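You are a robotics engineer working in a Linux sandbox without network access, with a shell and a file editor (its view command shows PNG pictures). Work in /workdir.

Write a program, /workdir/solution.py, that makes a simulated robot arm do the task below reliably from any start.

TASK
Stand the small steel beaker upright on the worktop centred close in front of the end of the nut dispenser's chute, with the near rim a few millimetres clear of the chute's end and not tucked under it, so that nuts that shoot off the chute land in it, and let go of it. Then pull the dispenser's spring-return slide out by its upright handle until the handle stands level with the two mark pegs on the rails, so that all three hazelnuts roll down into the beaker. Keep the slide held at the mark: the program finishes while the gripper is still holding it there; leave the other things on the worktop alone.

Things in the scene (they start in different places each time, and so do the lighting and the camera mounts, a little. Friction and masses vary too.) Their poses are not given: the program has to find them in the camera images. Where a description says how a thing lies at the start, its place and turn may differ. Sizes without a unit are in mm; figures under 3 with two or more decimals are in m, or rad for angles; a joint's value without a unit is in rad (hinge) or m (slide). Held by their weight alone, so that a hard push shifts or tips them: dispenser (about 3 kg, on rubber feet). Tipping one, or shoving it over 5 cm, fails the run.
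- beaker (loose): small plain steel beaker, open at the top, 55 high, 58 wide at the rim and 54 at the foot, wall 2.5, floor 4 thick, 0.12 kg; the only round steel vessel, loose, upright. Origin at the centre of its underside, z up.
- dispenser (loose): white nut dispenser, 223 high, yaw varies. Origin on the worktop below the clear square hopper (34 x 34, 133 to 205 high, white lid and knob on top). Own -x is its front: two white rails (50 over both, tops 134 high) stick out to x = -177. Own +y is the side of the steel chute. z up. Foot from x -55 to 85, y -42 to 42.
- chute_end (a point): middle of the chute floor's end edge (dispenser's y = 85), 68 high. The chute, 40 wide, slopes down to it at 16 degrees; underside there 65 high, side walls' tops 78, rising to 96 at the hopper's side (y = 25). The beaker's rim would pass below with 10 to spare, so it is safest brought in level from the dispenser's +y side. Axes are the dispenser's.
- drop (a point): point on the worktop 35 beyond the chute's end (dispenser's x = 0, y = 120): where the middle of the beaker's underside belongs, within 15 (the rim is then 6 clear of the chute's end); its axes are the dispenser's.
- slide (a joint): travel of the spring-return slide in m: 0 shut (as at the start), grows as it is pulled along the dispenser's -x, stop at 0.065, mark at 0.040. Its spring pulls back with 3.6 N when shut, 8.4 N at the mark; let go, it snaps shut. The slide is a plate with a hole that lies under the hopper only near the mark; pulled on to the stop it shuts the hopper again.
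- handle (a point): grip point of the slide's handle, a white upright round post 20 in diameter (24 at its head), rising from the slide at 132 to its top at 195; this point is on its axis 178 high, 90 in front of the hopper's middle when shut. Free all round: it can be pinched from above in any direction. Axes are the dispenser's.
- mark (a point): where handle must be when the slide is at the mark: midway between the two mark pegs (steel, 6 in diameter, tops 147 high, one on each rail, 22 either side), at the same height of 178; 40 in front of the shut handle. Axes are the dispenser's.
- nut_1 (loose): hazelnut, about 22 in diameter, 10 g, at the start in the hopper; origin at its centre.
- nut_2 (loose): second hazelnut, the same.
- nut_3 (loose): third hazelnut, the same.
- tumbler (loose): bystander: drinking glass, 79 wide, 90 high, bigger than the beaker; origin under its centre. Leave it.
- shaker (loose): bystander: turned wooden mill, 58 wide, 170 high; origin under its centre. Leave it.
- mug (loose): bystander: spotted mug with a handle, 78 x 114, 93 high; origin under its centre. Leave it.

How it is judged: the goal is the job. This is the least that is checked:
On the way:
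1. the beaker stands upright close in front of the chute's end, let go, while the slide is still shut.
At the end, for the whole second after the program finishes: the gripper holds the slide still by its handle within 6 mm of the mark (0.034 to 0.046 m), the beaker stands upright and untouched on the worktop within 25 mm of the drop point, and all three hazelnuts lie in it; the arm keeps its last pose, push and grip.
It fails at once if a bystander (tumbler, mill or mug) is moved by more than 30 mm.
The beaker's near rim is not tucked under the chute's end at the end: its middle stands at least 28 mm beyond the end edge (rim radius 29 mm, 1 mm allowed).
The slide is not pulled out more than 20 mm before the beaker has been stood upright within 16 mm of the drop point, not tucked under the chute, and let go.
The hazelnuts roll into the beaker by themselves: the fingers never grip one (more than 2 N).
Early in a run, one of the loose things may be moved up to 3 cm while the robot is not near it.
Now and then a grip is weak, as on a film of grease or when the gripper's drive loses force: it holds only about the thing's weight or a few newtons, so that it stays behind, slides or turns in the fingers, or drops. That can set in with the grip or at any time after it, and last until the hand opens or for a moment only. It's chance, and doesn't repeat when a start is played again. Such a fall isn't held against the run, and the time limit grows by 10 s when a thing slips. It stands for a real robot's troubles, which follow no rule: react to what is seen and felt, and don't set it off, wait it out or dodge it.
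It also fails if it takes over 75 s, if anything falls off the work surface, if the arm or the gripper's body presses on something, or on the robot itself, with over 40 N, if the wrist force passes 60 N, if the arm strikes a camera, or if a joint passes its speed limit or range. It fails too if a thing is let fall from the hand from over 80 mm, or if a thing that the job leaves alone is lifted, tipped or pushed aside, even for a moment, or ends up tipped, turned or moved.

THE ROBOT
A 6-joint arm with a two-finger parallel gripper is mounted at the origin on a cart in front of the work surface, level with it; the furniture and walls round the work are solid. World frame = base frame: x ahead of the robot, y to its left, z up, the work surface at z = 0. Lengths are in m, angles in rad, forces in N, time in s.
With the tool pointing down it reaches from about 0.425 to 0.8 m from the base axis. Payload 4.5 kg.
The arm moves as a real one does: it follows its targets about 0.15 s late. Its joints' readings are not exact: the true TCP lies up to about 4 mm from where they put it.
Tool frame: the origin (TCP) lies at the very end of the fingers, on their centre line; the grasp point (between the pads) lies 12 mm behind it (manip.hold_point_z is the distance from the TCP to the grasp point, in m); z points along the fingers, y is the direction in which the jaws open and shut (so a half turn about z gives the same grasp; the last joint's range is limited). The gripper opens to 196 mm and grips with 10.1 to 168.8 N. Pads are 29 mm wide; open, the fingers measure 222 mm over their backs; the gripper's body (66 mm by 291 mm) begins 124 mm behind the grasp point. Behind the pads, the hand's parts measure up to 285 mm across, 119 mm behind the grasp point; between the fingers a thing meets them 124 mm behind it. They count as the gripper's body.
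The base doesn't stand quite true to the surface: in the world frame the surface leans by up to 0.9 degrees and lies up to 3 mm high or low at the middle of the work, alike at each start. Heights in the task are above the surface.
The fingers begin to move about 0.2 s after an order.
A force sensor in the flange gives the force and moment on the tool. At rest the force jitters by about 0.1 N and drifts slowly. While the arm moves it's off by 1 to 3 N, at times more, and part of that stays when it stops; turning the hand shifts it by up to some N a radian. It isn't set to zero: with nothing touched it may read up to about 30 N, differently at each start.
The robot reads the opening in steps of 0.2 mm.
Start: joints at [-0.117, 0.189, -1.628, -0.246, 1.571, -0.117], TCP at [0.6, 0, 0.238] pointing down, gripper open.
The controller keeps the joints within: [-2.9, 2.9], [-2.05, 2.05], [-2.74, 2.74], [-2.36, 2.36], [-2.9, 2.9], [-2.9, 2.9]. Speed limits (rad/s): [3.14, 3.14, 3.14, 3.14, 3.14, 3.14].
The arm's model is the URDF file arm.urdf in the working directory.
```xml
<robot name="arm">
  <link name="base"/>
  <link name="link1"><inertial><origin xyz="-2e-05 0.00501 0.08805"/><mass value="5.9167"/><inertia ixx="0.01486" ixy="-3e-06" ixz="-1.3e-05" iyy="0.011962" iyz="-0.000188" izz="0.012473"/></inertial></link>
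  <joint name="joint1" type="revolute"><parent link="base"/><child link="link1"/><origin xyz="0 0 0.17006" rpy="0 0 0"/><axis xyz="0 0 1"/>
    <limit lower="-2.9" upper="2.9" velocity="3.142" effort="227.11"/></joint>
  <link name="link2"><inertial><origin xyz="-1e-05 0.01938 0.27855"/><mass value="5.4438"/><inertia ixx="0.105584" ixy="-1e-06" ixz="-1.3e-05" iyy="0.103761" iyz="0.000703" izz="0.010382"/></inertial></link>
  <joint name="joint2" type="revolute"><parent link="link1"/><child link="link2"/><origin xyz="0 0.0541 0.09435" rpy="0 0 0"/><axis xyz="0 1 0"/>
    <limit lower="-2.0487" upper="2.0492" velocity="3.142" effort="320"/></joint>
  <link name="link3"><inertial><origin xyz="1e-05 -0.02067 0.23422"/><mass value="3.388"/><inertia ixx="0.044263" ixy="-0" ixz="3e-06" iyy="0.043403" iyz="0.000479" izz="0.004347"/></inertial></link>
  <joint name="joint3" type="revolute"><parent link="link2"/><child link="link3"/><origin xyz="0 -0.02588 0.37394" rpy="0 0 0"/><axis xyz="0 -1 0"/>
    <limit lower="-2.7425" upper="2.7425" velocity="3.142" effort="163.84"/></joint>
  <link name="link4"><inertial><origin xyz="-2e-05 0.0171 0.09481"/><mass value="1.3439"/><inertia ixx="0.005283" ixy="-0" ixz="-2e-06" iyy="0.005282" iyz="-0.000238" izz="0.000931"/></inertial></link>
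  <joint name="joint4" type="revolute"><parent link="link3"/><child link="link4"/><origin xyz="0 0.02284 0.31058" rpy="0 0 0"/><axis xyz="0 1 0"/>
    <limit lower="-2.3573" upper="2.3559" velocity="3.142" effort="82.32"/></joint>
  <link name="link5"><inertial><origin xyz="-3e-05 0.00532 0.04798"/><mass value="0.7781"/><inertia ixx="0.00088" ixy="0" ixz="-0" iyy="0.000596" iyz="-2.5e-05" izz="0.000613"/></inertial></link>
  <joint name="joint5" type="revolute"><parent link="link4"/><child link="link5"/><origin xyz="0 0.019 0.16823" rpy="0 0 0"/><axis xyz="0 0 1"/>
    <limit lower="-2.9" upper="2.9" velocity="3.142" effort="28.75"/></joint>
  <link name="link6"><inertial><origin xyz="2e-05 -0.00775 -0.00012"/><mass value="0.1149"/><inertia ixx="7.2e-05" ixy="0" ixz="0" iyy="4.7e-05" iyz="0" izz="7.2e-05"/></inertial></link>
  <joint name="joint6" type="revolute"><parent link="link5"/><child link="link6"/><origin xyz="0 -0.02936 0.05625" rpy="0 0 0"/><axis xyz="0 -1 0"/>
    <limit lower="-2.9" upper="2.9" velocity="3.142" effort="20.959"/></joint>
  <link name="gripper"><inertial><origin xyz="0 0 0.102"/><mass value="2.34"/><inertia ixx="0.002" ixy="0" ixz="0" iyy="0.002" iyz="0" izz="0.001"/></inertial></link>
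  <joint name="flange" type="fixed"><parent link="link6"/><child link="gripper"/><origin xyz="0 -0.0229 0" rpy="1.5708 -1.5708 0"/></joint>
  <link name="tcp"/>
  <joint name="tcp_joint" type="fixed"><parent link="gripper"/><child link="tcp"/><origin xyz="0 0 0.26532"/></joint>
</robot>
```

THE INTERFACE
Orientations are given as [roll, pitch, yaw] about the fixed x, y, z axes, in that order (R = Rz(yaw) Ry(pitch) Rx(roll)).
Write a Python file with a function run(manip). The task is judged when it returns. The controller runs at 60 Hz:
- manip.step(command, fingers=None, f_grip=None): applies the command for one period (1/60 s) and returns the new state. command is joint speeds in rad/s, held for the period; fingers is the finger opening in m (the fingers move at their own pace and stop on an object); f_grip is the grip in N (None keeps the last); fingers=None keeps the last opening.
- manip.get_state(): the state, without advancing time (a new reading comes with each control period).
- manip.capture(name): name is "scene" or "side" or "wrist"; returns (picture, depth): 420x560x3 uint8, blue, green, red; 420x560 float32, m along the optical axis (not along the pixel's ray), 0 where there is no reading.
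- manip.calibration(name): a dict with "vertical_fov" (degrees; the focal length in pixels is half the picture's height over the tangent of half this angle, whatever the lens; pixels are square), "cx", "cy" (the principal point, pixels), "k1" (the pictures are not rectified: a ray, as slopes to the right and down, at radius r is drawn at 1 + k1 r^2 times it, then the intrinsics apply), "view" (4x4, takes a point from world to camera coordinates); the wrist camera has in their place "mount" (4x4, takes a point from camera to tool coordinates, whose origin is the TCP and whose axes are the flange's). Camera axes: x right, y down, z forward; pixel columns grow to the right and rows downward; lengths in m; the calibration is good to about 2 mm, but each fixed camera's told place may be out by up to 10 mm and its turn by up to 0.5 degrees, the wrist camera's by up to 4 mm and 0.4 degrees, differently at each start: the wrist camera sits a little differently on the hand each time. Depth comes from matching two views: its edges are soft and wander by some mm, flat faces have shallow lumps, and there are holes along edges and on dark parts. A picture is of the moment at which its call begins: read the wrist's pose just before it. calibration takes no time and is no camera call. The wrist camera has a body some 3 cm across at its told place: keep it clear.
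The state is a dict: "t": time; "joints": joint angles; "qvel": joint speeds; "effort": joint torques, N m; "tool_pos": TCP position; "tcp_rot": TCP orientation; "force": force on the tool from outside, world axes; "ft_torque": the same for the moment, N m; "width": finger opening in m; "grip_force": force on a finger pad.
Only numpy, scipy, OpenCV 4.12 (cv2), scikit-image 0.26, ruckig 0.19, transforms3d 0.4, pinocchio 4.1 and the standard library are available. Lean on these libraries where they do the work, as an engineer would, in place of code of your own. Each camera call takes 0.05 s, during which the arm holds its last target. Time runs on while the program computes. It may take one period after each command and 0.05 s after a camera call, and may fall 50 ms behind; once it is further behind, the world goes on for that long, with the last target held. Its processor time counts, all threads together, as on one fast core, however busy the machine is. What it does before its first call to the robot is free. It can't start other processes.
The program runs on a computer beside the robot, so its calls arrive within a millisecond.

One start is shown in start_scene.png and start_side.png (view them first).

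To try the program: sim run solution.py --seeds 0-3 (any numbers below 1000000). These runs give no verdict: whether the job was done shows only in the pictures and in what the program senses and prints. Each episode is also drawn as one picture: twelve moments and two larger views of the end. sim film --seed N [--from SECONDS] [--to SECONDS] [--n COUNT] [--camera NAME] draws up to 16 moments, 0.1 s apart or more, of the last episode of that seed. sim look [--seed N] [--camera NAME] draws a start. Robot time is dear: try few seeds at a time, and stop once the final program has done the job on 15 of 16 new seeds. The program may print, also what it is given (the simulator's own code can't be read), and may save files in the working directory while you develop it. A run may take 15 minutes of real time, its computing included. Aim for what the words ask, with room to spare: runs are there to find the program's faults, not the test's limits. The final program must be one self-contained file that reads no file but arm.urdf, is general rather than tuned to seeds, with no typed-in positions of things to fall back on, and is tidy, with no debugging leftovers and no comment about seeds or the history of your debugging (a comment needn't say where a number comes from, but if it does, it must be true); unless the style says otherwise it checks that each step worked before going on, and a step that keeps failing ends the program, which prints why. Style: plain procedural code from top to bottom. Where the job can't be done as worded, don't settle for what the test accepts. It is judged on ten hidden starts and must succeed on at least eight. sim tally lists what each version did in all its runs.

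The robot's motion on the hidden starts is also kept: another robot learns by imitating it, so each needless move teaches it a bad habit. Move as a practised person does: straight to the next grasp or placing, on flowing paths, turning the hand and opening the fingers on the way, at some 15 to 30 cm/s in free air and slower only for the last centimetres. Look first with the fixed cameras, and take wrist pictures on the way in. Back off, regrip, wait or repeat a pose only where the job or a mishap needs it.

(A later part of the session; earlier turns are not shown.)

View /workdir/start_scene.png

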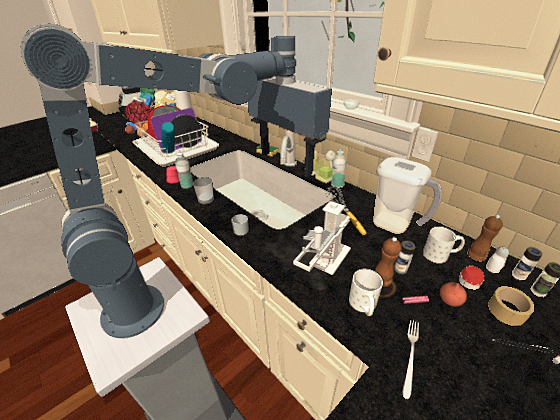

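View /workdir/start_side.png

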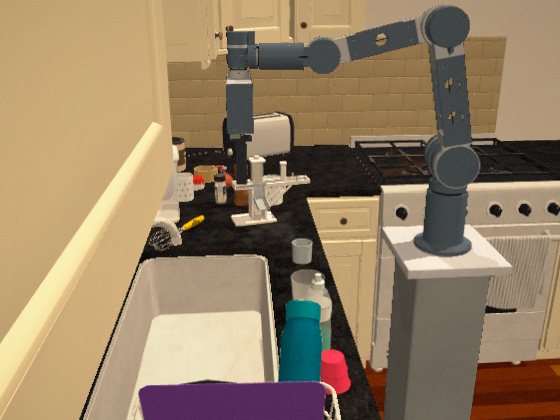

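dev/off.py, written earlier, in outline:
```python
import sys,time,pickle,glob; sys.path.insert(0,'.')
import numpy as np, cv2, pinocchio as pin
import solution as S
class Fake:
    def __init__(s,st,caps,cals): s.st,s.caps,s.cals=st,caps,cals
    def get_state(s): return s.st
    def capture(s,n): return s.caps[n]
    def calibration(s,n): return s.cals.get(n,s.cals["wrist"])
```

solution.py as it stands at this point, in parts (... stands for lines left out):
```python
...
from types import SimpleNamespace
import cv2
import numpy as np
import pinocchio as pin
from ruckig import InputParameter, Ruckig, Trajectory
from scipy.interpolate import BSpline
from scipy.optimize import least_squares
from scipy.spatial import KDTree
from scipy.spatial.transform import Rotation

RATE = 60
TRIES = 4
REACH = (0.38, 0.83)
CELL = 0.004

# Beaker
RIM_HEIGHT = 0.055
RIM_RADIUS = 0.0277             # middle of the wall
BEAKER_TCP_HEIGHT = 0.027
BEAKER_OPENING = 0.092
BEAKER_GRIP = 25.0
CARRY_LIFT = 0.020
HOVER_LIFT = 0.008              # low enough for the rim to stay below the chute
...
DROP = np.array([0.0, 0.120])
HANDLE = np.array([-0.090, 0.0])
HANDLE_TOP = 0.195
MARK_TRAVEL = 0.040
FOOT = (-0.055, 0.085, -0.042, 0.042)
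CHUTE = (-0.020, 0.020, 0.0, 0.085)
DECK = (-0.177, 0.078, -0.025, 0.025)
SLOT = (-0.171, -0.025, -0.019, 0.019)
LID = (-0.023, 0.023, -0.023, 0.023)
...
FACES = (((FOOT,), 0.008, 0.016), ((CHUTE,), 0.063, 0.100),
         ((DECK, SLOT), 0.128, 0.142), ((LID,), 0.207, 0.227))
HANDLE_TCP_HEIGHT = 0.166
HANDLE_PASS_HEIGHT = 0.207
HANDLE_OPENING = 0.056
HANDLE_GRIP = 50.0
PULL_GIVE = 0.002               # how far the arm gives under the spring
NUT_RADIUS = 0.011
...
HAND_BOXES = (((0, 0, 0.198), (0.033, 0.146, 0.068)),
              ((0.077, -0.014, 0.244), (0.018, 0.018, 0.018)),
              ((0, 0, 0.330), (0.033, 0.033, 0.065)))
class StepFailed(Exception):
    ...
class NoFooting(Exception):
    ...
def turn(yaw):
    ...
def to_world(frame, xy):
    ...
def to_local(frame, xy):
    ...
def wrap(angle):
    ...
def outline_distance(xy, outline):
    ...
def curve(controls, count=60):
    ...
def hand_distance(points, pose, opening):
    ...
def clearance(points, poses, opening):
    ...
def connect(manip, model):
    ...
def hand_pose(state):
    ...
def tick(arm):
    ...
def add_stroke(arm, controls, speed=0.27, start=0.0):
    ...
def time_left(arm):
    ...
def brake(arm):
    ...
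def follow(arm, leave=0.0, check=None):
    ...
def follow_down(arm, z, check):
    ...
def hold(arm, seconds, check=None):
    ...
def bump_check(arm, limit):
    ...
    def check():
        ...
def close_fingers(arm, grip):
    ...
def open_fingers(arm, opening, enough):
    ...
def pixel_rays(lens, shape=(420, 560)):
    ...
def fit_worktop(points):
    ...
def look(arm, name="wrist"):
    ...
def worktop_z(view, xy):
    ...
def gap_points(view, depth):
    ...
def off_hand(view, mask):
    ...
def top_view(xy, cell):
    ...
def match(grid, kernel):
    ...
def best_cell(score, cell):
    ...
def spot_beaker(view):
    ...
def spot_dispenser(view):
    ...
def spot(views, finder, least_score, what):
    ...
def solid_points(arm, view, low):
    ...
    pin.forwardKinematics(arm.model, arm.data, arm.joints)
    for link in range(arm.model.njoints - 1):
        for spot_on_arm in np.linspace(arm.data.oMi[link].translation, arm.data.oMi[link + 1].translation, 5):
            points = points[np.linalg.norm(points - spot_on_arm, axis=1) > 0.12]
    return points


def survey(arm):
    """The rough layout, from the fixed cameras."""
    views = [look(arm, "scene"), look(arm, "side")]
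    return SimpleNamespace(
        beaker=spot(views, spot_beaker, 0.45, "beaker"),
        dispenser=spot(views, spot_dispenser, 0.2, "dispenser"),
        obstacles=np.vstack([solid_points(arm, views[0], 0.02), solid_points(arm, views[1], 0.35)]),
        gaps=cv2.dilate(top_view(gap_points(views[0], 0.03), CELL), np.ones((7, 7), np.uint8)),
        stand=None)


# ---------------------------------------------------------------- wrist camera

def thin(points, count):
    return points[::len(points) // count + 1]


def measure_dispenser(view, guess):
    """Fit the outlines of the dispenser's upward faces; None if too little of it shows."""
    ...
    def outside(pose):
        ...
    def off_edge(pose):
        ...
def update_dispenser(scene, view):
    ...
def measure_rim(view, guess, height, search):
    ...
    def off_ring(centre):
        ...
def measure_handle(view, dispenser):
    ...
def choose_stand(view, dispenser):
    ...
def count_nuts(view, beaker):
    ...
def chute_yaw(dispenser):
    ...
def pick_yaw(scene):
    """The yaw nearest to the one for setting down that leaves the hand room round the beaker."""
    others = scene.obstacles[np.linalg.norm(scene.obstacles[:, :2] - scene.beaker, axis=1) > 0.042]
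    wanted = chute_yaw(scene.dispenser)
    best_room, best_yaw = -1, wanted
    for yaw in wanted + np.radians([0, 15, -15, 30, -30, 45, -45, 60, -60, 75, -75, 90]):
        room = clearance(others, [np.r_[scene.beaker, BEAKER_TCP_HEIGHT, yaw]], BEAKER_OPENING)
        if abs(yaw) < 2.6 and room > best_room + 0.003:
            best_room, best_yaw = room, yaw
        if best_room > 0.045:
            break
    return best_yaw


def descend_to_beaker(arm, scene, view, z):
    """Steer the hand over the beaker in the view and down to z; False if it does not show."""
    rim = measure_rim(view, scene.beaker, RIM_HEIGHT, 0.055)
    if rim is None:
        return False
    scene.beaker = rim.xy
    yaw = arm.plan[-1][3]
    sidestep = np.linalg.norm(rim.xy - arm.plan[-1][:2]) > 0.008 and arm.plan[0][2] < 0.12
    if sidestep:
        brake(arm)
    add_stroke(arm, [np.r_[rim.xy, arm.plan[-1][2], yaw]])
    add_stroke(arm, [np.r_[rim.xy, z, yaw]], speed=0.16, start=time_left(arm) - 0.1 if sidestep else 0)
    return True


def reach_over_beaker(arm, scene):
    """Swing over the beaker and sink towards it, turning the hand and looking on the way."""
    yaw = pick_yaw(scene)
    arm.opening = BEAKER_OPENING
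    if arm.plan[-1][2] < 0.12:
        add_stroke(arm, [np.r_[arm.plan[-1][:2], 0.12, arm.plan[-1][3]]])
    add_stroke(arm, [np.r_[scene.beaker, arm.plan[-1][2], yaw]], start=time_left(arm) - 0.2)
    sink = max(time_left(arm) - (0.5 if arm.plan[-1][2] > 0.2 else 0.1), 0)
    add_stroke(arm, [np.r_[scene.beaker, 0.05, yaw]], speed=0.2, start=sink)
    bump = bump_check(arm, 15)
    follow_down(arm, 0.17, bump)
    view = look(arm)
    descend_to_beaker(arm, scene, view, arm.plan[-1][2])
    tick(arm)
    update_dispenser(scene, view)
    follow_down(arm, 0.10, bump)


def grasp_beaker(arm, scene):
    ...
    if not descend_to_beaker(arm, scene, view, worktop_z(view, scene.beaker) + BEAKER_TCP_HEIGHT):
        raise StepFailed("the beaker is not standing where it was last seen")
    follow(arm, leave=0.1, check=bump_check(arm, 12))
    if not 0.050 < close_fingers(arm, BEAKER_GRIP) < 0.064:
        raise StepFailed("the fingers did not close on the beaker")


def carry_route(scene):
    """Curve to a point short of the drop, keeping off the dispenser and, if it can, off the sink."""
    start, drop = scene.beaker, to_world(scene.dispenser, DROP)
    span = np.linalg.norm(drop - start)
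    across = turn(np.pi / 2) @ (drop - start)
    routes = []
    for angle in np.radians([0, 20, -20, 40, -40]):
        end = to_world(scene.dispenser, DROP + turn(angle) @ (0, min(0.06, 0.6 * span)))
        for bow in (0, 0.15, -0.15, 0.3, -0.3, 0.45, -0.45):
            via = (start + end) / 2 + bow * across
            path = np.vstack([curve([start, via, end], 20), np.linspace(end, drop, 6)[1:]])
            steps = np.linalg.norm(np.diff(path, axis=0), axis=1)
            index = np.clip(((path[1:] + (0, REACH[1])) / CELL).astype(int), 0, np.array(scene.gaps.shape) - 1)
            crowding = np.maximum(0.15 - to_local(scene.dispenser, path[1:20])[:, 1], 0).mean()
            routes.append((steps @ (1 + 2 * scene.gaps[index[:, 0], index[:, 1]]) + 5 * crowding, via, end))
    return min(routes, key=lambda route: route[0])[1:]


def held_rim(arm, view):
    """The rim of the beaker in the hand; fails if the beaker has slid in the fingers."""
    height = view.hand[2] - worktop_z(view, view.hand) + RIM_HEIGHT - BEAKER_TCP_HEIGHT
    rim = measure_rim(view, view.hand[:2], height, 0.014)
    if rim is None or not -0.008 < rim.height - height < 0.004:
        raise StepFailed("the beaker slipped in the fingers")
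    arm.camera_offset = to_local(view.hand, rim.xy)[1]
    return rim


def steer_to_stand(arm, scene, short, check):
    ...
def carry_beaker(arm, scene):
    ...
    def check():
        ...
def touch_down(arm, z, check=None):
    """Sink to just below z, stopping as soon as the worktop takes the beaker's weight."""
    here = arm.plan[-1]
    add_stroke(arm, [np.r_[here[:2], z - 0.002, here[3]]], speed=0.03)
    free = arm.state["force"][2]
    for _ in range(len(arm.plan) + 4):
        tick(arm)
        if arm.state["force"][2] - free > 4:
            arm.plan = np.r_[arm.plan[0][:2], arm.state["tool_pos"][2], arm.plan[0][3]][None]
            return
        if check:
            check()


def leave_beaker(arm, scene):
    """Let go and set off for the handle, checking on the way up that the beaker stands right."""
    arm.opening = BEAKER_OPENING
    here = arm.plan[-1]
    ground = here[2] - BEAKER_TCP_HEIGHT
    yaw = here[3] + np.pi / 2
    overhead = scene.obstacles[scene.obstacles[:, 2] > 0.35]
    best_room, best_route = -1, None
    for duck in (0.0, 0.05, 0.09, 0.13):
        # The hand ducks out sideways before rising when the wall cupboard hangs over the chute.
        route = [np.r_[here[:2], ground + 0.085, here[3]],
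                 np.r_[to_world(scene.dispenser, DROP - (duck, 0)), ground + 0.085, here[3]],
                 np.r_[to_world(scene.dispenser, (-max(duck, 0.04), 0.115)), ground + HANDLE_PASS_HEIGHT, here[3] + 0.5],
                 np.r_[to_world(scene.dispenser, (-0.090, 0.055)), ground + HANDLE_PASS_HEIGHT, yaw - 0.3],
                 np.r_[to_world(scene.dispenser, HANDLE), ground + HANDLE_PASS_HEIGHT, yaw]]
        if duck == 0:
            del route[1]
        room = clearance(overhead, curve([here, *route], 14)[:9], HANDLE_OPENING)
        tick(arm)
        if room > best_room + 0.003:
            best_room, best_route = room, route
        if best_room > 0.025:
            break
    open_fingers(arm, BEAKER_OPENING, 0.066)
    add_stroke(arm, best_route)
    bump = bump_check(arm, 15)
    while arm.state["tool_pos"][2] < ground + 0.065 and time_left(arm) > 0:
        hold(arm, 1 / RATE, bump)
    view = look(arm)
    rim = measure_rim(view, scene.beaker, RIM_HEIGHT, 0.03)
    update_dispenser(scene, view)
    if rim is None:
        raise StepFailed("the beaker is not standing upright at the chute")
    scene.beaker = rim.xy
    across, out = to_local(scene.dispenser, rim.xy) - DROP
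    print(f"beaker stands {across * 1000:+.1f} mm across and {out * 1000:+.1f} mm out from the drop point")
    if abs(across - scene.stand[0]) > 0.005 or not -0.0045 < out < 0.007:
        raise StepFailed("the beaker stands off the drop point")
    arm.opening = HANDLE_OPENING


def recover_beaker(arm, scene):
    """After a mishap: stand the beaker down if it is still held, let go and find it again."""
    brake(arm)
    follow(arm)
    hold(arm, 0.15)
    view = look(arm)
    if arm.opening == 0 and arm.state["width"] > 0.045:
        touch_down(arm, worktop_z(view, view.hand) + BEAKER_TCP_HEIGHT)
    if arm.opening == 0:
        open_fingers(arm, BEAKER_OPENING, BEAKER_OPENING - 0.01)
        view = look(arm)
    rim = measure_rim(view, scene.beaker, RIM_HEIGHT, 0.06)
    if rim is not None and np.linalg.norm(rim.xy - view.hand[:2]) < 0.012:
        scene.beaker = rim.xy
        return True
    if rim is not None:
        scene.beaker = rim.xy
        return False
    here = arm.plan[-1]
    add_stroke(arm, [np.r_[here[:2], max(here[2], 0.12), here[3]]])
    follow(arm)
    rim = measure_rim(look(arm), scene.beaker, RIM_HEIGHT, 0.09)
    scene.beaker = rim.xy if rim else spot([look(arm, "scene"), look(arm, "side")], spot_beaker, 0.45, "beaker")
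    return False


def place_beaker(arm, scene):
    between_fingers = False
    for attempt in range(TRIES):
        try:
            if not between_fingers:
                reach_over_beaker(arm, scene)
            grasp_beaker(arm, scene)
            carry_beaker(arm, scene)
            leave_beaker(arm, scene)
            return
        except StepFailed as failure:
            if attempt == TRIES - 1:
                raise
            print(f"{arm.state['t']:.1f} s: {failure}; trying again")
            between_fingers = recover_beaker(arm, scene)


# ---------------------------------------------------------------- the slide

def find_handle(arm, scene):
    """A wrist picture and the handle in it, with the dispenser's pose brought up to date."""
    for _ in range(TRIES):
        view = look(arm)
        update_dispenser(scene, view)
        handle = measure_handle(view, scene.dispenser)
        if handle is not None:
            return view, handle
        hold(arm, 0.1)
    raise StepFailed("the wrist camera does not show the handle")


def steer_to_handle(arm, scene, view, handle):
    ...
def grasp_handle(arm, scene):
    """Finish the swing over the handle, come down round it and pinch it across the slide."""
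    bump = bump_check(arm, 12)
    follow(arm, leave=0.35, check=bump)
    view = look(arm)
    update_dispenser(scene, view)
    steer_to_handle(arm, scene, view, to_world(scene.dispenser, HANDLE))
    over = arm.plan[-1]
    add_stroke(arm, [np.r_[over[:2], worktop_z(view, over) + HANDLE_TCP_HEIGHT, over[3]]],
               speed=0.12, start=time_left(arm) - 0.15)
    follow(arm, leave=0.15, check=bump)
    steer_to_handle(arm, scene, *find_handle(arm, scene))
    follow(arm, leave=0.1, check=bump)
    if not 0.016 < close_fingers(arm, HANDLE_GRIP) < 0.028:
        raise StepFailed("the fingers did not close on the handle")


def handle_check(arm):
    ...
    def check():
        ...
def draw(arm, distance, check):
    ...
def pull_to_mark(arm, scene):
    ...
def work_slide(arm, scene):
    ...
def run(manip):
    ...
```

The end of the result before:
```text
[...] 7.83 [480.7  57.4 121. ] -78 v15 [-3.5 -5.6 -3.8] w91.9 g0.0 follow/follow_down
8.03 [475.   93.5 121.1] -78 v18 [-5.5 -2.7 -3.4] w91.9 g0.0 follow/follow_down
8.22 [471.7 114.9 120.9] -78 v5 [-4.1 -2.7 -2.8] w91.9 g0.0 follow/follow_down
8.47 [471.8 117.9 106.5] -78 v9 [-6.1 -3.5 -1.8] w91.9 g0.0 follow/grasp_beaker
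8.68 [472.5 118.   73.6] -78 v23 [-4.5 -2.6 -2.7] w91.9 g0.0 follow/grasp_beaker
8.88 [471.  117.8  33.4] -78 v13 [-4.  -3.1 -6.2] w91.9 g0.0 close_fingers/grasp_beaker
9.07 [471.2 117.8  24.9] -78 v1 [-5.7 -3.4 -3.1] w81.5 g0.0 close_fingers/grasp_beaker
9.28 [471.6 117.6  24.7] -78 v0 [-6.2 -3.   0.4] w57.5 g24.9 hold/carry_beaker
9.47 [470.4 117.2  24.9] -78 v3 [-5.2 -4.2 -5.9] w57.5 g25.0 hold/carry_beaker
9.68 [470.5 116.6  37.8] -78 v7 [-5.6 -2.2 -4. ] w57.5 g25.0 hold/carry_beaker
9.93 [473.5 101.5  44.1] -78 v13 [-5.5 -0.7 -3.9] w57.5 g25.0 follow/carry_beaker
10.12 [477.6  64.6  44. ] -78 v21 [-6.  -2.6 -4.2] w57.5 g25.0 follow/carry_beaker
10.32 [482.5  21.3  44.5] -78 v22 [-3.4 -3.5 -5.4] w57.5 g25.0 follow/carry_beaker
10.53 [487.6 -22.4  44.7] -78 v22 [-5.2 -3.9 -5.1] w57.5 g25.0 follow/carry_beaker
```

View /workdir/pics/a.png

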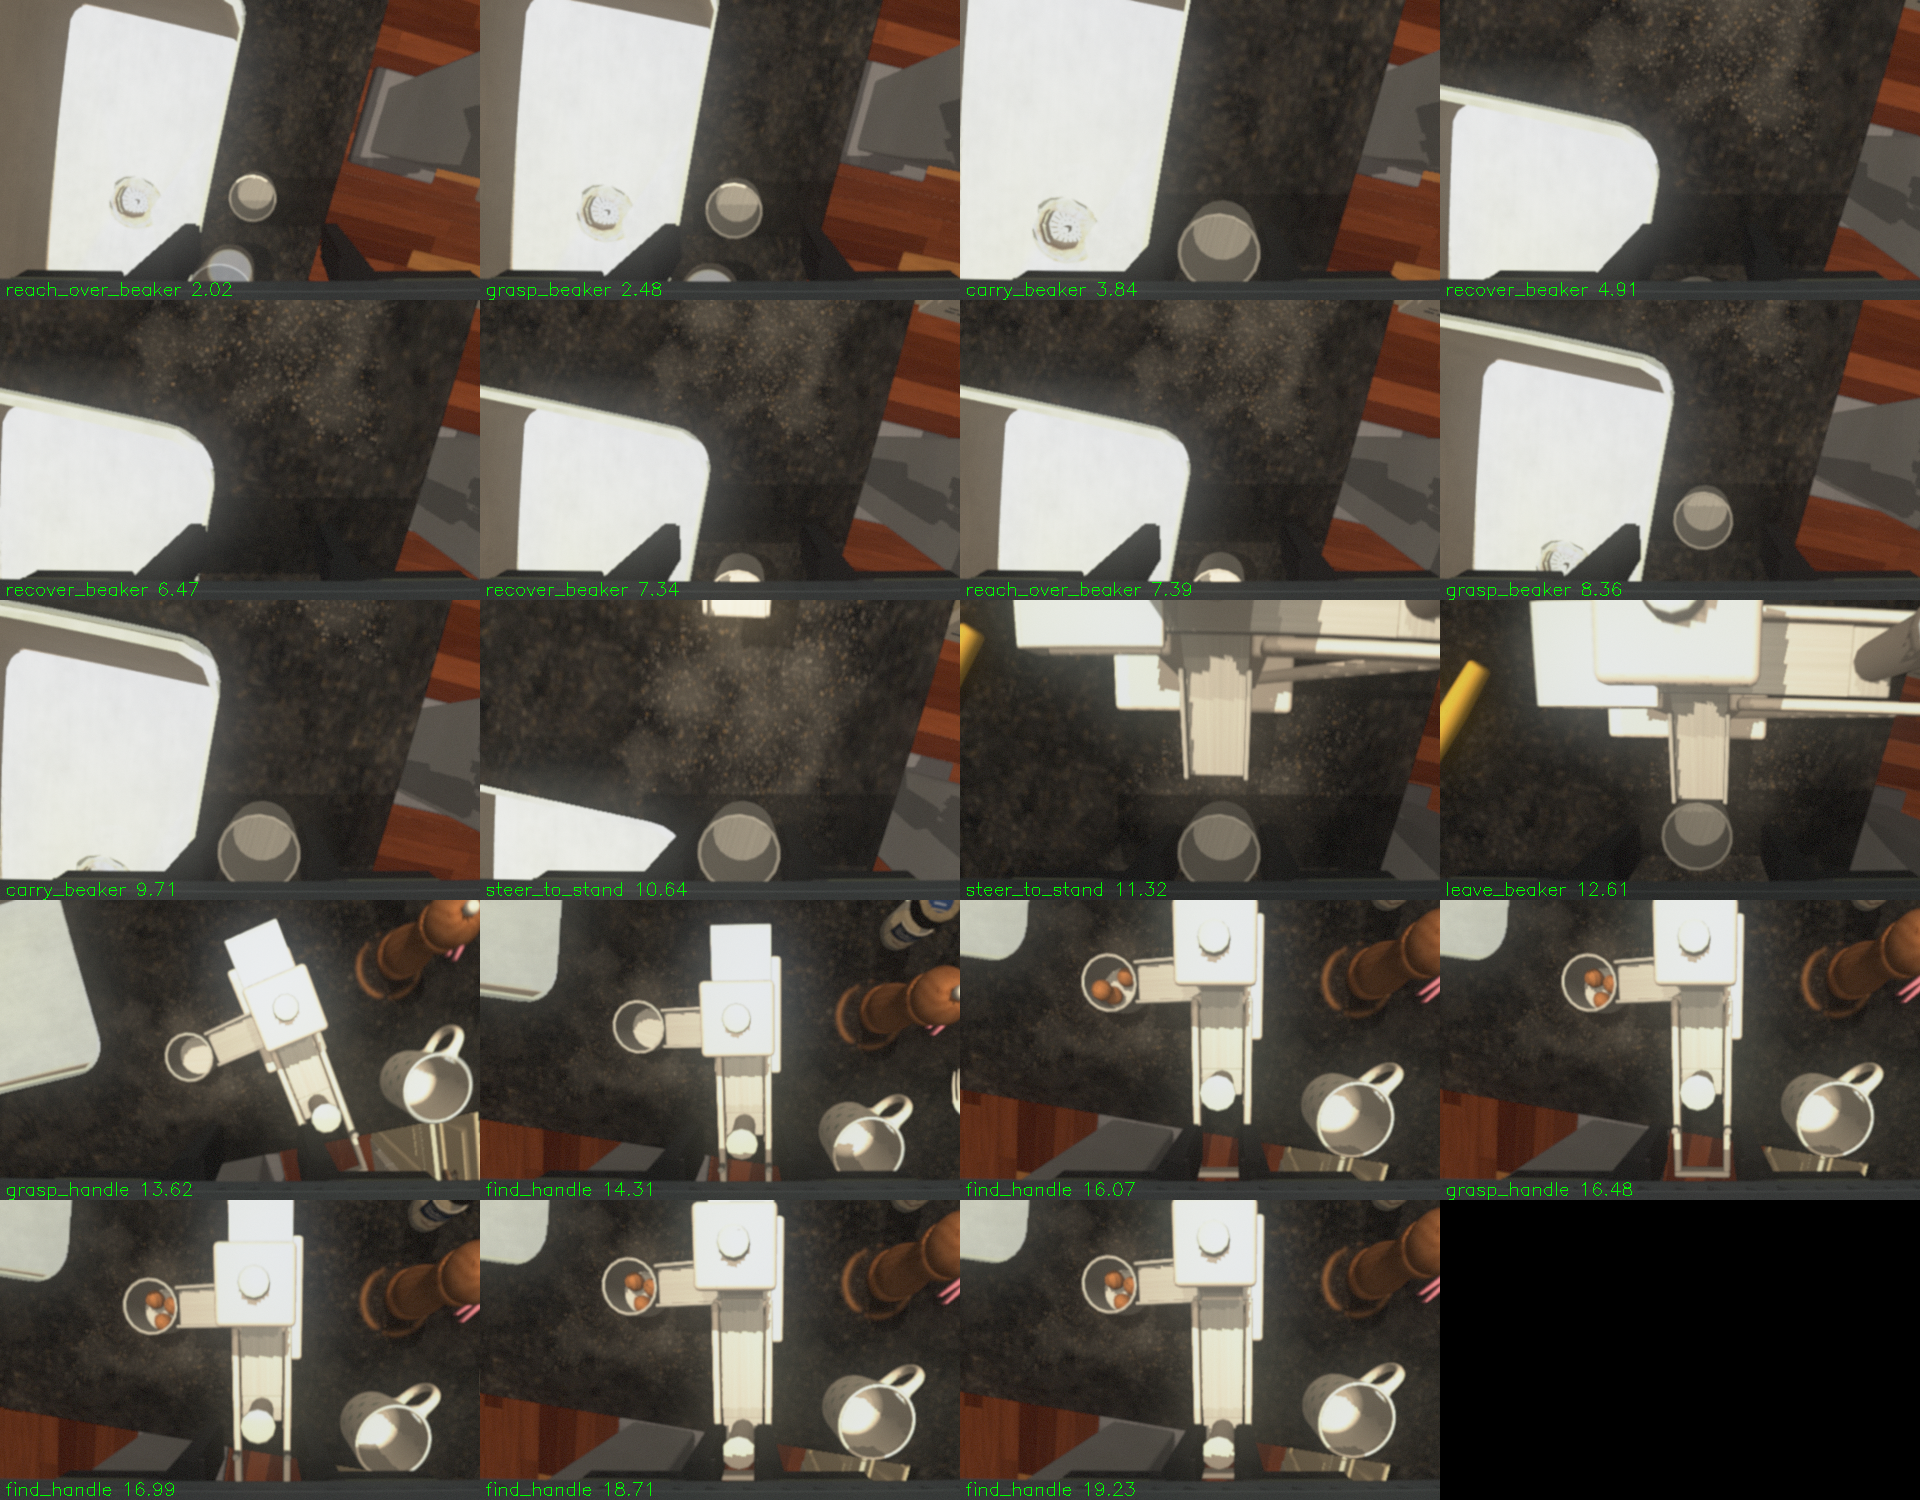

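```bash
cd /workdir; python - <<'E'
s=open('solution.py').read()
def rep(a,b):
    global s
    assert s.count(a)==1,a
    s=s.replace(a,b)
a=s.index("def survey");b=s.index("# ---------------------------------------------------------------- wrist camera")
s=s[:a]+'''def survey(arm):
    """The rough layout, from the fixed cameras. Later steps keep beaker and dispenser up to date."""
    views = [look(arm, "scene"), look(arm, "side")]
    beaker = spot(views, spot_beaker, 0.45, "beaker")
    solid = np.vstack([solid_points(arm, views[0], 0.02), solid_points(arm, views[1], OVERHEAD)])
    return SimpleNamespace(
        beaker=beaker,
        dispenser=spot(views, spot_dispenser, 0.2, "dispenser"),
        obstacles=solid[np.linalg.norm(solid[:, :2] - beaker, axis=1) > 0.042],
        gaps=cv2.dilate(top_view(gap_points(views[0], 0.03), CELL), np.ones((7, 7), np.uint8)),
        stand=None)


'''+s[b:]
rep("CELL = 0.004\n","CELL = 0.004\nOVERHEAD = 0.35                 # anything higher hangs over the worktop\n")
rep("scene.obstacles[:, 2] > 0.35","scene.obstacles[:, 2] > OVERHEAD")
rep("    others = scene.obstacles[np.linalg.norm(scene.obstacles[:, :2] - scene.beaker, axis=1) > 0.042]\n","")
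rep("clearance(others,","clearance(scene.obstacles,")
a=s.index("def carry_route");b=s.index("def held_rim")
s=s[:a]+'''def carry_route(scene):
    """Via and end point of a curve to just short of the drop point, clear of the things on the
    worktop and as little as possible over the sink, where a dropped beaker would be lost."""
    start, drop = scene.beaker, to_world(scene.dispenser, DROP)
    span = np.linalg.norm(drop - start)
    across = turn(np.pi / 2) @ (drop - start)
    standing = KDTree(scene.obstacles[scene.obstacles[:, 2] < 0.15, :2])
    routes = []
    for angle in np.radians([0, 20, -20, 40, -40]):
        end = to_world(scene.dispenser, DROP + turn(angle) @ (0, min(0.06, 0.6 * span)))
        for bow in (0, 0.15, -0.15, 0.3, -0.3, 0.45, -0.45):
            via = (start + end) / 2 + bow * across
            swing = curve([start, via, end], 20)
            path = np.vstack([swing, np.linspace(end, drop, 6)[1:]])
            cells = np.clip(((path[1:] + (0, REACH[1])) / CELL).astype(int), 0, np.array(scene.gaps.shape) - 1)
            length = np.linalg.norm(np.diff(path, axis=0), axis=1) @ (1 + 2 * scene.gaps[tuple(cells.T)])
            room = np.minimum(standing.query(swing, k=3, distance_upper_bound=0.07)[0][:, -1],
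                              to_local(scene.dispenser, swing)[:, 1] - CHUTE[3])
            routes.append((length + 5 * np.maximum(0.065 - room, 0).mean(), via, end))
    return min(routes, key=lambda route: route[0])[1:]


'''+s[b:]
rep("z - 0.002, here[3]]], speed=0.03)","z - 0.002, here[3]]], speed=0.03, start=time_left(arm) - 0.25)")
a=s.index("def recover_beaker");b=s.index("def place_beaker")
s=s[:a]+'''def recover_beaker(arm, scene):
    """After a mishap: stand the beaker down if it is still held, let go and find it again.

    Returns whether it stands between the fingers, ready to be gripped afresh.
    """
    brake(arm)
    hold(arm, 0.3)
    view = look(arm)
    if arm.opening == 0:
        if arm.state["width"] > 0.045:
            touch_down(arm, worktop_z(view, view.hand) + BEAKER_TCP_HEIGHT)
        open_fingers(arm, BEAKER_OPENING, BEAKER_OPENING - 0.01)
        view = look(arm)
    rim = measure_rim(view, scene.beaker, RIM_HEIGHT, 0.06)
    if rim is None:
        # The gripper's body hides the way the hand came, so rise and back away to look.
        here = arm.plan[-1]
        z = max(here[2], SAFE_HEIGHT + 0.02)
        add_stroke(arm, [np.r_[here[:2], z, here[3]], np.r_[to_world(here, (-0.04, 0)), z, here[3]]])
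        follow(arm, check=bump_check(arm, 15))
        view = look(arm)
        rim = measure_rim(view, view.hand[:2], RIM_HEIGHT, 0.10)
    if rim is None:
        scene.beaker = spot([look(arm, "scene"), look(arm, "side")], spot_beaker, 0.45, "beaker standing upright")
        return False
    scene.beaker = rim.xy
    return np.linalg.norm(rim.xy - view.hand[:2]) < 0.012


'''+s[b:]
rep("OVERHEAD = 0.35 ","SAFE_HEIGHT = 0.12              # fingertips this high pass over cups and glasses\nOVERHEAD = 0.35 ")
rep("and arm.plan[0][2] < 0.12","and arm.plan[0][2] < SAFE_HEIGHT")
rep('''    if arm.plan[-1][2] < 0.12:
        add_stroke(arm, [np.r_[arm.plan[-1][:2], 0.12, arm.plan[-1][3]]])''','''    if arm.plan[-1][2] < SAFE_HEIGHT:
        add_stroke(arm, [np.r_[arm.plan[-1][:2], SAFE_HEIGHT, arm.plan[-1][3]]])''')
open('solution.py','w').write(s)
E
cat > dev/nuts.py <<'E'
import sys; sys.path.insert(0,'dev')
from off import *
from scipy.cluster.vq import kmeans2
for f in sorted(glob.glob('logs/r*.pkl')):
    L=pickle.load(open(f,'rb'));a=arm_of(L['pics'][0][2],{},L['cal'])
    P=[p for p in L['pics'] if p[1]=='find_handle']
    if len(P)<2:continue
    out=[]
    for nm,tag,st,cap in (P[0],P[-1]):
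        a.manip.st=st;a.manip.caps[nm]=cap;v=S.look(a,nm)
        r=S.measure_rim(v,S.to_world(v.hand,(0.11,.12)),.055,.04);out.append(S.count_nuts(v,r.xy))
    h,s_,val=cv2.split(cv2.cvtColor(v.picture,cv2.COLOR_BGR2HSV));ins=np.linalg.norm(v.xy-r.xy,axis=2)<.027
    m=ins&(s_>105)&(h<18);ij=np.argwhere(m);lab=min((kmeans2(ij.astype(float),3,minit='++',seed=k) for k in range(5)),key=lambda c:((ij-c[0][c[1]])**2).sum())[1];pic=v.picture.copy();two=[]
    for k in range(3):
        v.picture=pic.copy();v.picture[tuple(ij[lab==k].T)]=100;two.append(S.count_nuts(v,r.xy))
    print(f,'empty/full',out,'one erased',two,'nut sat/hue',np.median(s_[m]),np.median(h[m]),'steel sat',np.median(s_[ins&~m]))
E
python dev/nuts.py; cat solution.py | sed -n '395,800p'
```

```text
logs/r1578.pkl empty/full [0, 3] one erased [2, 2, 2] nut sat/hue 157.0 12.0 steel sat 55.0
logs/r1579.pkl empty/full [0, 3] one erased [2, 2, 2] nut sat/hue 157.0 13.0 steel sat 51.0
logs/r1584.pkl empty/full [0, 3] one erased [2, 2, 2] nut sat/hue 155.0 13.0 steel sat 53.0
logs/r1981.pkl empty/full [0, 3] one erased [2, 2, 2] nut sat/hue 164.0 12.0 steel sat 56.0
logs/r1982.pkl empty/full [0, 3] one erased [2, 2, 2] nut sat/hue 162.0 12.0 steel sat 50.0
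logs/r1983.pkl empty/full [0, 3] one erased [2, 2, 2] nut sat/hue 164.0 13.0 steel sat 50.0
logs/r2013.pkl empty/full [0, 3] one erased [2, 2, 2] nut sat/hue 148.0 13.0 steel sat 52.0
logs/r2021.pkl empty/full [0, 3] one erased [2, 2, 2] nut sat/hue 157.0 13.0 steel sat 37.0
logs/r2114.pkl empty/full [0, 3] one erased [2, 2, 2] nut sat/hue 152.0 13.0 steel sat 49.0
logs/r2118.pkl empty/full [0, 3] one erased [2, 2, 2] nut sat/hue 157.0 12.0 steel sat 45.0
logs/r2120.pkl empty/full [0, 3] one erased [2, 2, 2] nut sat/hue 156.0 13.0 steel sat 43.0
        dispenser=spot(views, spot_dispenser, 0.2, "dispenser"),
        obstacles=solid[np.linalg.norm(solid[:, :2] - beaker, axis=1) > 0.042],
        gaps=cv2.dilate(top_view(gap_points(views[0], 0.03), CELL), np.ones((7, 7), np.uint8)),
        stand=None)


# ---------------------------------------------------------------- wrist camera

def thin(points, count):
    return points[::len(points) // count + 1]


def measure_dispenser(view, guess):
    """Fit the outlines of the dispenser's upward faces; None if too little of it shows."""
    insides, edges = [], []
    for outlines, low, high in FACES:
        face = off_hand(view, (view.height > low) & (view.height < high))
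        face[face] = outline_distance(to_local(guess, view.xy[face]), outlines[0]) < 0.055
        face = cv2.morphologyEx(face.astype(np.uint8), cv2.MORPH_OPEN, np.ones((3, 3), np.uint8))
        below = cv2.dilate((view.height < low - 0.002).astype(np.uint8), np.ones((5, 5), np.uint8))
        border = face - cv2.erode(face, np.ones((3, 3), np.uint8))
        insides.append(thin(view.xy[cv2.erode(face, np.ones((5, 5), np.uint8)) > 0], 120))
        edges.append(thin(view.xy[(border & below) > 0], 200))

    def outside(pose):
        gap = [np.maximum(outline_distance(to_local(pose, xy), face[0][0]), 0) for xy, face in zip(insides, FACES)]
        return np.concatenate([*gap, 0.1 * (pose - guess) * (1, 1, 0.1)])

    def off_edge(pose):
        misses = []
        for xy, (outlines, _, _) in zip(edges, FACES):
            local = to_local(pose, xy)
            miss = outline_distance(local, outlines[0]) + 0.0006
            for inner in outlines[1:]:
                other = outline_distance(local, inner) - 0.0006
                miss = np.where(np.abs(other) < np.abs(miss), other, miss)
            misses.append(miss)
        return np.concatenate(misses)

    if len(edges[1]) < 40 or sum(map(len, edges)) < 100:
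        return None
    settings = dict(x_scale=(1, 1, 10), max_nfev=12, ftol=1e-3)
    pose = least_squares(outside, guess, loss="soft_l1", f_scale=0.002, **settings).x
    for scale in (0.004, 0.001):
        pose = least_squares(off_edge, pose, loss="cauchy", f_scale=scale, **settings).x
    chute = to_local(pose, edges[1])
    on_end = (np.abs(chute[:, 1] - CHUTE[3]) < 0.003) & (np.abs(chute[:, 0]) < 0.017)
    if np.mean(np.abs(off_edge(pose)) < 0.002) < 0.5 or on_end.sum() < 8:
        return None
    return pose


def update_dispenser(scene, view):
    """Take the dispenser's pose from the view; False if it does not show well enough."""
    pose = measure_dispenser(view, scene.dispenser)
    if pose is not None:
        scene.dispenser = pose
    return pose is not None


def measure_rim(view, guess, height, search):
    """Fit the beaker's rim near a guessed place and height; None if there is no such ring."""
    # A rim is the highest thing round about; the blurred edge of something taller is not.
    highest = cv2.dilate(np.nan_to_num(view.height), np.ones((7, 7), np.uint8))
    mask = (view.height > height - 0.012) & (highest < height + 0.008)
    mask[mask] = np.linalg.norm(view.xy[mask] - guess, axis=1) < RIM_RADIUS + search
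    mask = off_hand(view, mask)
    if mask.sum() < 40:
        return None
    xy, heights = thin(view.xy[mask], 400), thin(view.height[mask], 400)
    span = np.arange(-search, search, 0.004)
    centres = guess + np.dstack(np.meshgrid(span, span)).reshape(-1, 2)
    votes = np.abs(np.linalg.norm(thin(xy, 120) - centres[:, None], axis=2) - RIM_RADIUS) < 0.003

    def off_ring(centre):
        return np.linalg.norm(xy - centre, axis=1) - RIM_RADIUS

    centre = least_squares(off_ring, centres[np.argmax(votes.sum(axis=1))], loss="cauchy", f_scale=0.0015).x
    on_ring = np.abs(off_ring(centre)) < 0.003
    spokes = xy[on_ring] - centre
    sectors = np.unique(np.floor(np.arctan2(spokes[:, 1], spokes[:, 0]) / np.radians(15)))
    filled = np.sum(off_ring(centre) < -0.008)
    if len(sectors) < 7 or on_ring.sum() < max(30, 2 * filled):
        return None
    return SimpleNamespace(xy=centre, height=np.percentile(heights[on_ring], 80))


def measure_handle(view, dispenser):
    """Centre of the handle's head, looked for anywhere along the slide's travel."""
    mask = np.abs(view.height - HANDLE_TOP) < 0.004
    mask[mask] = outline_distance(to_local(dispenser, view.xy[mask]), (-0.155, -0.090, 0, 0)) < 0.022
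    mask = cv2.morphologyEx(mask.astype(np.uint8), cv2.MORPH_OPEN, np.ones((7, 7), np.uint8)) > 0
    mask &= view.picture.max(axis=2) > 45
    count, labels, stats, _ = cv2.connectedComponentsWithStats(mask.astype(np.uint8))
    if count < 2:
        return None
    head = view.xy[labels == 1 + np.argmax(stats[1:, cv2.CC_STAT_AREA])]
    centre, radius = cv2.minEnclosingCircle(head * 1000)
    return np.array(centre) / 1000 if 9 < radius < 15 else None


def choose_stand(view, dispenser):
    """Where to stand the beaker, in the dispenser's frame: the drop point, or a few mm off it
    if the sink's edge is close. Also returns how far inside the edge that is."""
    edge = to_local(dispenser, gap_points(view, 0.006))
    edge = edge[np.linalg.norm(edge - DROP, axis=1) < 0.03]
    if len(edge) < 20:
        return DROP, np.inf
    shifts = np.dstack(np.meshgrid(np.linspace(-0.009, 0.009, 19), np.linspace(-0.002, 0.004, 7))).reshape(-1, 2)
    footing = KDTree(edge).query(DROP + shifts, k=3)[0][:, -1]
    best = np.argmax(np.minimum(footing, 0.012) - 0.35 * np.linalg.norm(shifts, axis=1))
    return DROP + shifts[best], footing[best]


def count_nuts(view, beaker):
    """How many nut-sized discs, up to three, it takes to cover the brown seen inside the beaker."""
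    hue, saturation, _ = cv2.split(cv2.cvtColor(view.picture, cv2.COLOR_BGR2HSV))
    mask = (saturation > 105) & (hue < 18) & (view.height > 0.004) & (view.height < RIM_HEIGHT)
    mask[mask] = np.linalg.norm(view.xy[mask] - beaker, axis=1) < RIM_RADIUS
    mask = cv2.morphologyEx(mask.astype(np.uint8), cv2.MORPH_OPEN, np.ones((2, 2), np.uint8)) > 0
    if mask.sum() < 30:
        return 0
    brown = thin(view.rays[mask][:, :2] * np.median(view.depth[mask]), 200)
    span = np.arange(-0.024, 0.025, 0.002)
    centres = brown.mean(axis=0) + np.dstack(np.meshgrid(span, span)).reshape(-1, 2)
    uncovered = (np.linalg.norm(brown - centres[:, None], axis=2) > NUT_RADIUS + 0.002).astype(np.float32)
    left_over = np.array([uncovered.sum(axis=1).min(), (uncovered @ uncovered.T).min()]) / len(brown)
    return 1 + int(np.sum(left_over > 0.03))


# ---------------------------------------------------------------- the beaker

def chute_yaw(dispenser):
    """Hand yaw with the jaws across the chute and the wrist camera on the dispenser's side."""
    return np.clip(wrap(dispenser[2] - np.pi / 2), -2.6, 2.6)


def pick_yaw(scene):
    """The yaw nearest to the one for setting down that leaves the hand room round the beaker."""
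    wanted = chute_yaw(scene.dispenser)
    best_room, best_yaw = -1, wanted
    for yaw in wanted + np.radians([0, 15, -15, 30, -30, 45, -45, 60, -60, 75, -75, 90]):
        room = clearance(scene.obstacles, [np.r_[scene.beaker, BEAKER_TCP_HEIGHT, yaw]], BEAKER_OPENING)
        if abs(yaw) < 2.6 and room > best_room + 0.003:
            best_room, best_yaw = room, yaw
        if best_room > 0.045:
            break
    return best_yaw


def descend_to_beaker(arm, scene, view, z):
    """Steer the hand over the beaker in the view and down to z; False if it does not show."""
    rim = measure_rim(view, scene.beaker, RIM_HEIGHT, 0.055)
    if rim is None:
        return False
    scene.beaker = rim.xy
    yaw = arm.plan[-1][3]
    sidestep = np.linalg.norm(rim.xy - arm.plan[-1][:2]) > 0.008 and arm.plan[0][2] < SAFE_HEIGHT
    if sidestep:
        brake(arm)
    add_stroke(arm, [np.r_[rim.xy, arm.plan[-1][2], yaw]])
    add_stroke(arm, [np.r_[rim.xy, z, yaw]], speed=0.16, start=time_left(arm) - 0.1 if sidestep else 0)
    return True


def reach_over_beaker(arm, scene):
    """Swing over the beaker and sink towards it, turning the hand and looking on the way."""
    yaw = pick_yaw(scene)
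    arm.opening = BEAKER_OPENING
    if arm.plan[-1][2] < SAFE_HEIGHT:
        add_stroke(arm, [np.r_[arm.plan[-1][:2], SAFE_HEIGHT, arm.plan[-1][3]]])
    add_stroke(arm, [np.r_[scene.beaker, arm.plan[-1][2], yaw]], start=time_left(arm) - 0.2)
    sink = max(time_left(arm) - (0.5 if arm.plan[-1][2] > 0.2 else 0.1), 0)
    add_stroke(arm, [np.r_[scene.beaker, 0.05, yaw]], speed=0.2, start=sink)
    bump = bump_check(arm, 15)
    follow_down(arm, 0.17, bump)
    view = look(arm)
    descend_to_beaker(arm, scene, view, arm.plan[-1][2])
    tick(arm)
    update_dispenser(scene, view)
    follow_down(arm, 0.10, bump)


def grasp_beaker(arm, scene):
    view = look(arm)
    if not descend_to_beaker(arm, scene, view, worktop_z(view, scene.beaker) + BEAKER_TCP_HEIGHT):
        raise StepFailed("the beaker is not standing where it was last seen")
    follow(arm, leave=0.1, check=bump_check(arm, 12))
    if not 0.050 < close_fingers(arm, BEAKER_GRIP) < 0.064:
        raise StepFailed("the fingers did not close on the beaker")


def carry_route(scene):
    """Via and end point of a curve to just short of the drop point, clear of the things on the
    worktop and as little as possible over the sink, where a dropped beaker would be lost."""
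    start, drop = scene.beaker, to_world(scene.dispenser, DROP)
    span = np.linalg.norm(drop - start)
    across = turn(np.pi / 2) @ (drop - start)
    standing = KDTree(scene.obstacles[scene.obstacles[:, 2] < 0.15, :2])
    routes = []
    for angle in np.radians([0, 20, -20, 40, -40]):
        end = to_world(scene.dispenser, DROP + turn(angle) @ (0, min(0.06, 0.6 * span)))
        for bow in (0, 0.15, -0.15, 0.3, -0.3, 0.45, -0.45):
            via = (start + end) / 2 + bow * across
            swing = curve([start, via, end], 20)
            path = np.vstack([swing, np.linspace(end, drop, 6)[1:]])
            cells = np.clip(((path[1:] + (0, REACH[1])) / CELL).astype(int), 0, np.array(scene.gaps.shape) - 1)
            length = np.linalg.norm(np.diff(path, axis=0), axis=1) @ (1 + 2 * scene.gaps[tuple(cells.T)])
            room = np.minimum(standing.query(swing, k=3, distance_upper_bound=0.07)[0][:, -1],
                              to_local(scene.dispenser, swing)[:, 1] - CHUTE[3])
            routes.append((length + 5 * np.maximum(0.065 - room, 0).mean(), via, end))
    return min(routes, key=lambda route: route[0])[1:]


def held_rim(arm, view):
    """The rim of the beaker in the hand; fails if the beaker has slid in the fingers."""
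    height = view.hand[2] - worktop_z(view, view.hand) + RIM_HEIGHT - BEAKER_TCP_HEIGHT
    rim = measure_rim(view, view.hand[:2], height, 0.014)
    if rim is None or not -0.008 < rim.height - height < 0.004:
        raise StepFailed("the beaker slipped in the fingers")
    arm.camera_offset = to_local(view.hand, rim.xy)[1]
    return rim


def steer_to_stand(arm, scene, short, check):
    """Steer the held beaker to hover `short` of where it is to stand; returns the worktop's z.

    Beaker and chute are measured in one picture, so the camera's own error drops out.
    """
    for _ in range(TRIES):
        view = look(arm)
        rim = held_rim(arm, view)
        if update_dispenser(scene, view):
            break
        hold(arm, 0.2, check)
    else:
        raise StepFailed("the wrist camera does not show the chute")
    if scene.stand is None:
        scene.stand, footing = choose_stand(view, scene.dispenser)
        if footing < 0.004:
            raise NoFooting("the place in front of the chute is over the sink, so no beaker can stand there")
    yaw = chute_yaw(scene.dispenser)
    xy = to_world(scene.dispenser, scene.stand + (0, short)) - turn(yaw) @ to_local(view.hand, rim.xy)
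    ground = worktop_z(view, xy)
    add_stroke(arm, [np.r_[xy, ground + BEAKER_TCP_HEIGHT + HOVER_LIFT, yaw]], speed=0.17)
    return ground


def carry_beaker(arm, scene):
    """Carry the beaker low over the worktop to the chute and stand it down."""
    width = arm.state["width"]
    bump = bump_check(arm, 15)

    def check():
        # The beaker tapers, so the fingers part a little as it slides down between them.
        if not -0.003 < arm.state["width"] - width < 0.001 or arm.state["grip_force"] < 0.3 * BEAKER_GRIP:
            raise StepFailed("the beaker slipped in the fingers")
        scene.beaker = np.array(arm.state["tool_pos"][:2])
        bump()

    via, end = carry_route(scene)
    origin, yaw = arm.plan[-1], chute_yaw(scene.dispenser)
    at_chute = np.linalg.norm(to_local(scene.dispenser, scene.beaker) - DROP) < 0.04
    z = origin[2] + (HOVER_LIFT if at_chute else CARRY_LIFT)
    add_stroke(arm, [np.r_[origin[:2], z, origin[3]]])
    add_stroke(arm, [np.r_[via, z, (origin[3] + yaw) / 2], np.r_[end, z, yaw]], speed=0.22, start=0.25)
    hold(arm, 0.45, check)
    if time_left(arm) > 0.5:
        held_rim(arm, look(arm))
    follow(arm, leave=0.25, check=check)
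    try:
        steer_to_stand(arm, scene, 0.006, check)
    except NoFooting:
        add_stroke(arm, [np.r_[via, z, yaw], np.r_[origin[:2], z, origin[3]]], speed=0.22, start=time_left(arm))
        follow(arm, check=check)
        touch_down(arm, origin[2])
        open_fingers(arm, BEAKER_OPENING, BEAKER_OPENING - 0.01)
        raise
    follow(arm, leave=0.1, check=check)
    ground = steer_to_stand(arm, scene, 0.0, check)
    touch_down(arm, ground + BEAKER_TCP_HEIGHT, check)


def touch_down(arm, z, check=None):
    """Sink to just below z, stopping as soon as the worktop takes the beaker's weight."""
    here = arm.plan[-1]
    add_stroke(arm, [np.r_[here[:2], z - 0.002, here[3]]], speed=0.03, start=time_left(arm) - 0.25)
    free = arm.state["force"][2]
    for _ in range(len(arm.plan) + 4):
        tick(arm)
        if arm.state["force"][2] - free > 4:
            arm.plan = np.r_[arm.plan[0][:2], arm.state["tool_pos"][2], arm.plan[0][3]][None]
            return
        if check:
            check()


def leave_beaker(arm, scene):
    """Let go and set off for the handle, checking on the way up that the beaker stands right."""
    arm.opening = BEAKER_OPENING
    here = arm.plan[-1]
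    ground = here[2] - BEAKER_TCP_HEIGHT
    yaw = here[3] + np.pi / 2
    overhead = scene.obstacles[scene.obstacles[:, 2] > OVERHEAD]
    best_room, best_route = -1, None
    for duck in (0.0, 0.05, 0.09, 0.13):
        # The hand ducks out sideways before rising when the wall cupboard hangs over the chute.
        route = [np.r_[here[:2], ground + 0.085, here[3]],
                 np.r_[to_world(scene.dispenser, DROP - (duck, 0)), ground + 0.085, here[3]],
                 np.r_[to_world(scene.dispenser, (-max(duck, 0.04), 0.115)), ground + HANDLE_PASS_HEIGHT, here[3] + 0.5],
                 np.r_[to_world(scene.dispenser, (-0.090, 0.055)), ground + HANDLE_PASS_HEIGHT, yaw - 0.3],
                 np.r_[to_world(scene.dispenser, HANDLE), ground + HANDLE_PASS_HEIGHT, yaw]]
        if duck == 0:
            del route[1]
        room = clearance(overhead, curve([here, *route], 14)[:9], HANDLE_OPENING)
        tick(arm)
        if room > best_room + 0.003:
            best_room, best_route = room, route
        if best_room > 0.025:
            break
    open_fingers(arm, BEAKER_OPENING, 0.066)
    add_stroke(arm, best_route)
    bump = bump_check(arm, 15)
    while arm.state["tool_pos"][2] < ground + 0.065 and time_left(arm) > 0:
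        hold(arm, 1 / RATE, bump)
    view = look(arm)
    rim = measure_rim(view, scene.beaker, RIM_HEIGHT, 0.03)
    update_dispenser(scene, view)
    if rim is None:
        raise StepFailed("the beaker is not standing upright at the chute")
    scene.beaker = rim.xy
    across, out = to_local(scene.dispenser, rim.xy) - DROP
    print(f"beaker stands {across * 1000:+.1f} mm across and {out * 1000:+.1f} mm out from the drop point")
    if abs(across - scene.stand[0]) > 0.005 or not -0.0045 < out < 0.007:
        raise StepFailed("the beaker stands off the drop point")
    arm.opening = HANDLE_OPENING


def recover_beaker(arm, scene):
    """After a mishap: stand the beaker down if it is still held, let go and find it again.

    Returns whether it stands between the fingers, ready to be gripped afresh.
    """
    brake(arm)
    hold(arm, 0.3)
    view = look(arm)
    if arm.opening == 0:
        if arm.state["width"] > 0.045:
            touch_down(arm, worktop_z(view, view.hand) + BEAKER_TCP_HEIGHT)
        open_fingers(arm, BEAKER_OPENING, BEAKER_OPENING - 0.01)
        view = look(arm)
    rim = measure_rim(view, scene.beaker, RIM_HEIGHT, 0.06)
    if rim is None:
        # The gripper's body hides the way the hand came, so rise and back away to look.
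        here = arm.plan[-1]
        z = max(here[2], SAFE_HEIGHT + 0.02)
        add_stroke(arm, [np.r_[here[:2], z, here[3]], np.r_[to_world(here, (-0.04, 0)), z, here[3]]])
        follow(arm, check=bump_check(arm, 15))
        view = look(arm)
        rim = measure_rim(view, view.hand[:2], RIM_HEIGHT, 0.10)
    if rim is None:
        scene.beaker = spot([look(arm, "scene"), look(arm, "side")], spot_beaker, 0.45, "beaker standing upright")
        return False
    scene.beaker = rim.xy
    return np.linalg.norm(rim.xy - view.hand[:2]) < 0.012


def place_beaker(arm, scene):
    between_fingers = False
    for attempt in range(TRIES):
        try:
            if not between_fingers:
                reach_over_beaker(arm, scene)
            grasp_beaker(arm, scene)
            carry_beaker(arm, scene)
            leave_beaker(arm, scene)
            return
        except StepFailed as failure:
            if attempt == TRIES - 1:
                raise
            print(f"{arm.state['t']:.1f} s: {failure}; trying again")
            between_fingers = recover_beaker(arm, scene)


# ---------------------------------------------------------------- the slide

def find_handle(arm, scene):
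    """A wrist picture and the handle in it, with the dispenser's pose brought up to date."""
    for _ in range(TRIES):
        view = look(arm)
        update_dispenser(scene, view)
        handle = measure_handle(view, scene.dispenser)
        if handle is not None:
            return view, handle
        hold(arm, 0.1)
    raise StepFailed("the wrist camera does not show the handle")


def steer_to_handle(arm, scene, view, handle):
    yaw = arm.plan[-1][3] + wrap(scene.dispenser[2] - arm.plan[-1][3])
    xy = handle - turn(view.hand[3]) @ (0, arm.camera_offset)
    add_stroke(arm, [np.r_[xy, arm.plan[-1][2], yaw]], speed=0.12)


def grasp_handle(arm, scene):
    """Finish the swing over the handle, come down round it and pinch it across the slide."""
```

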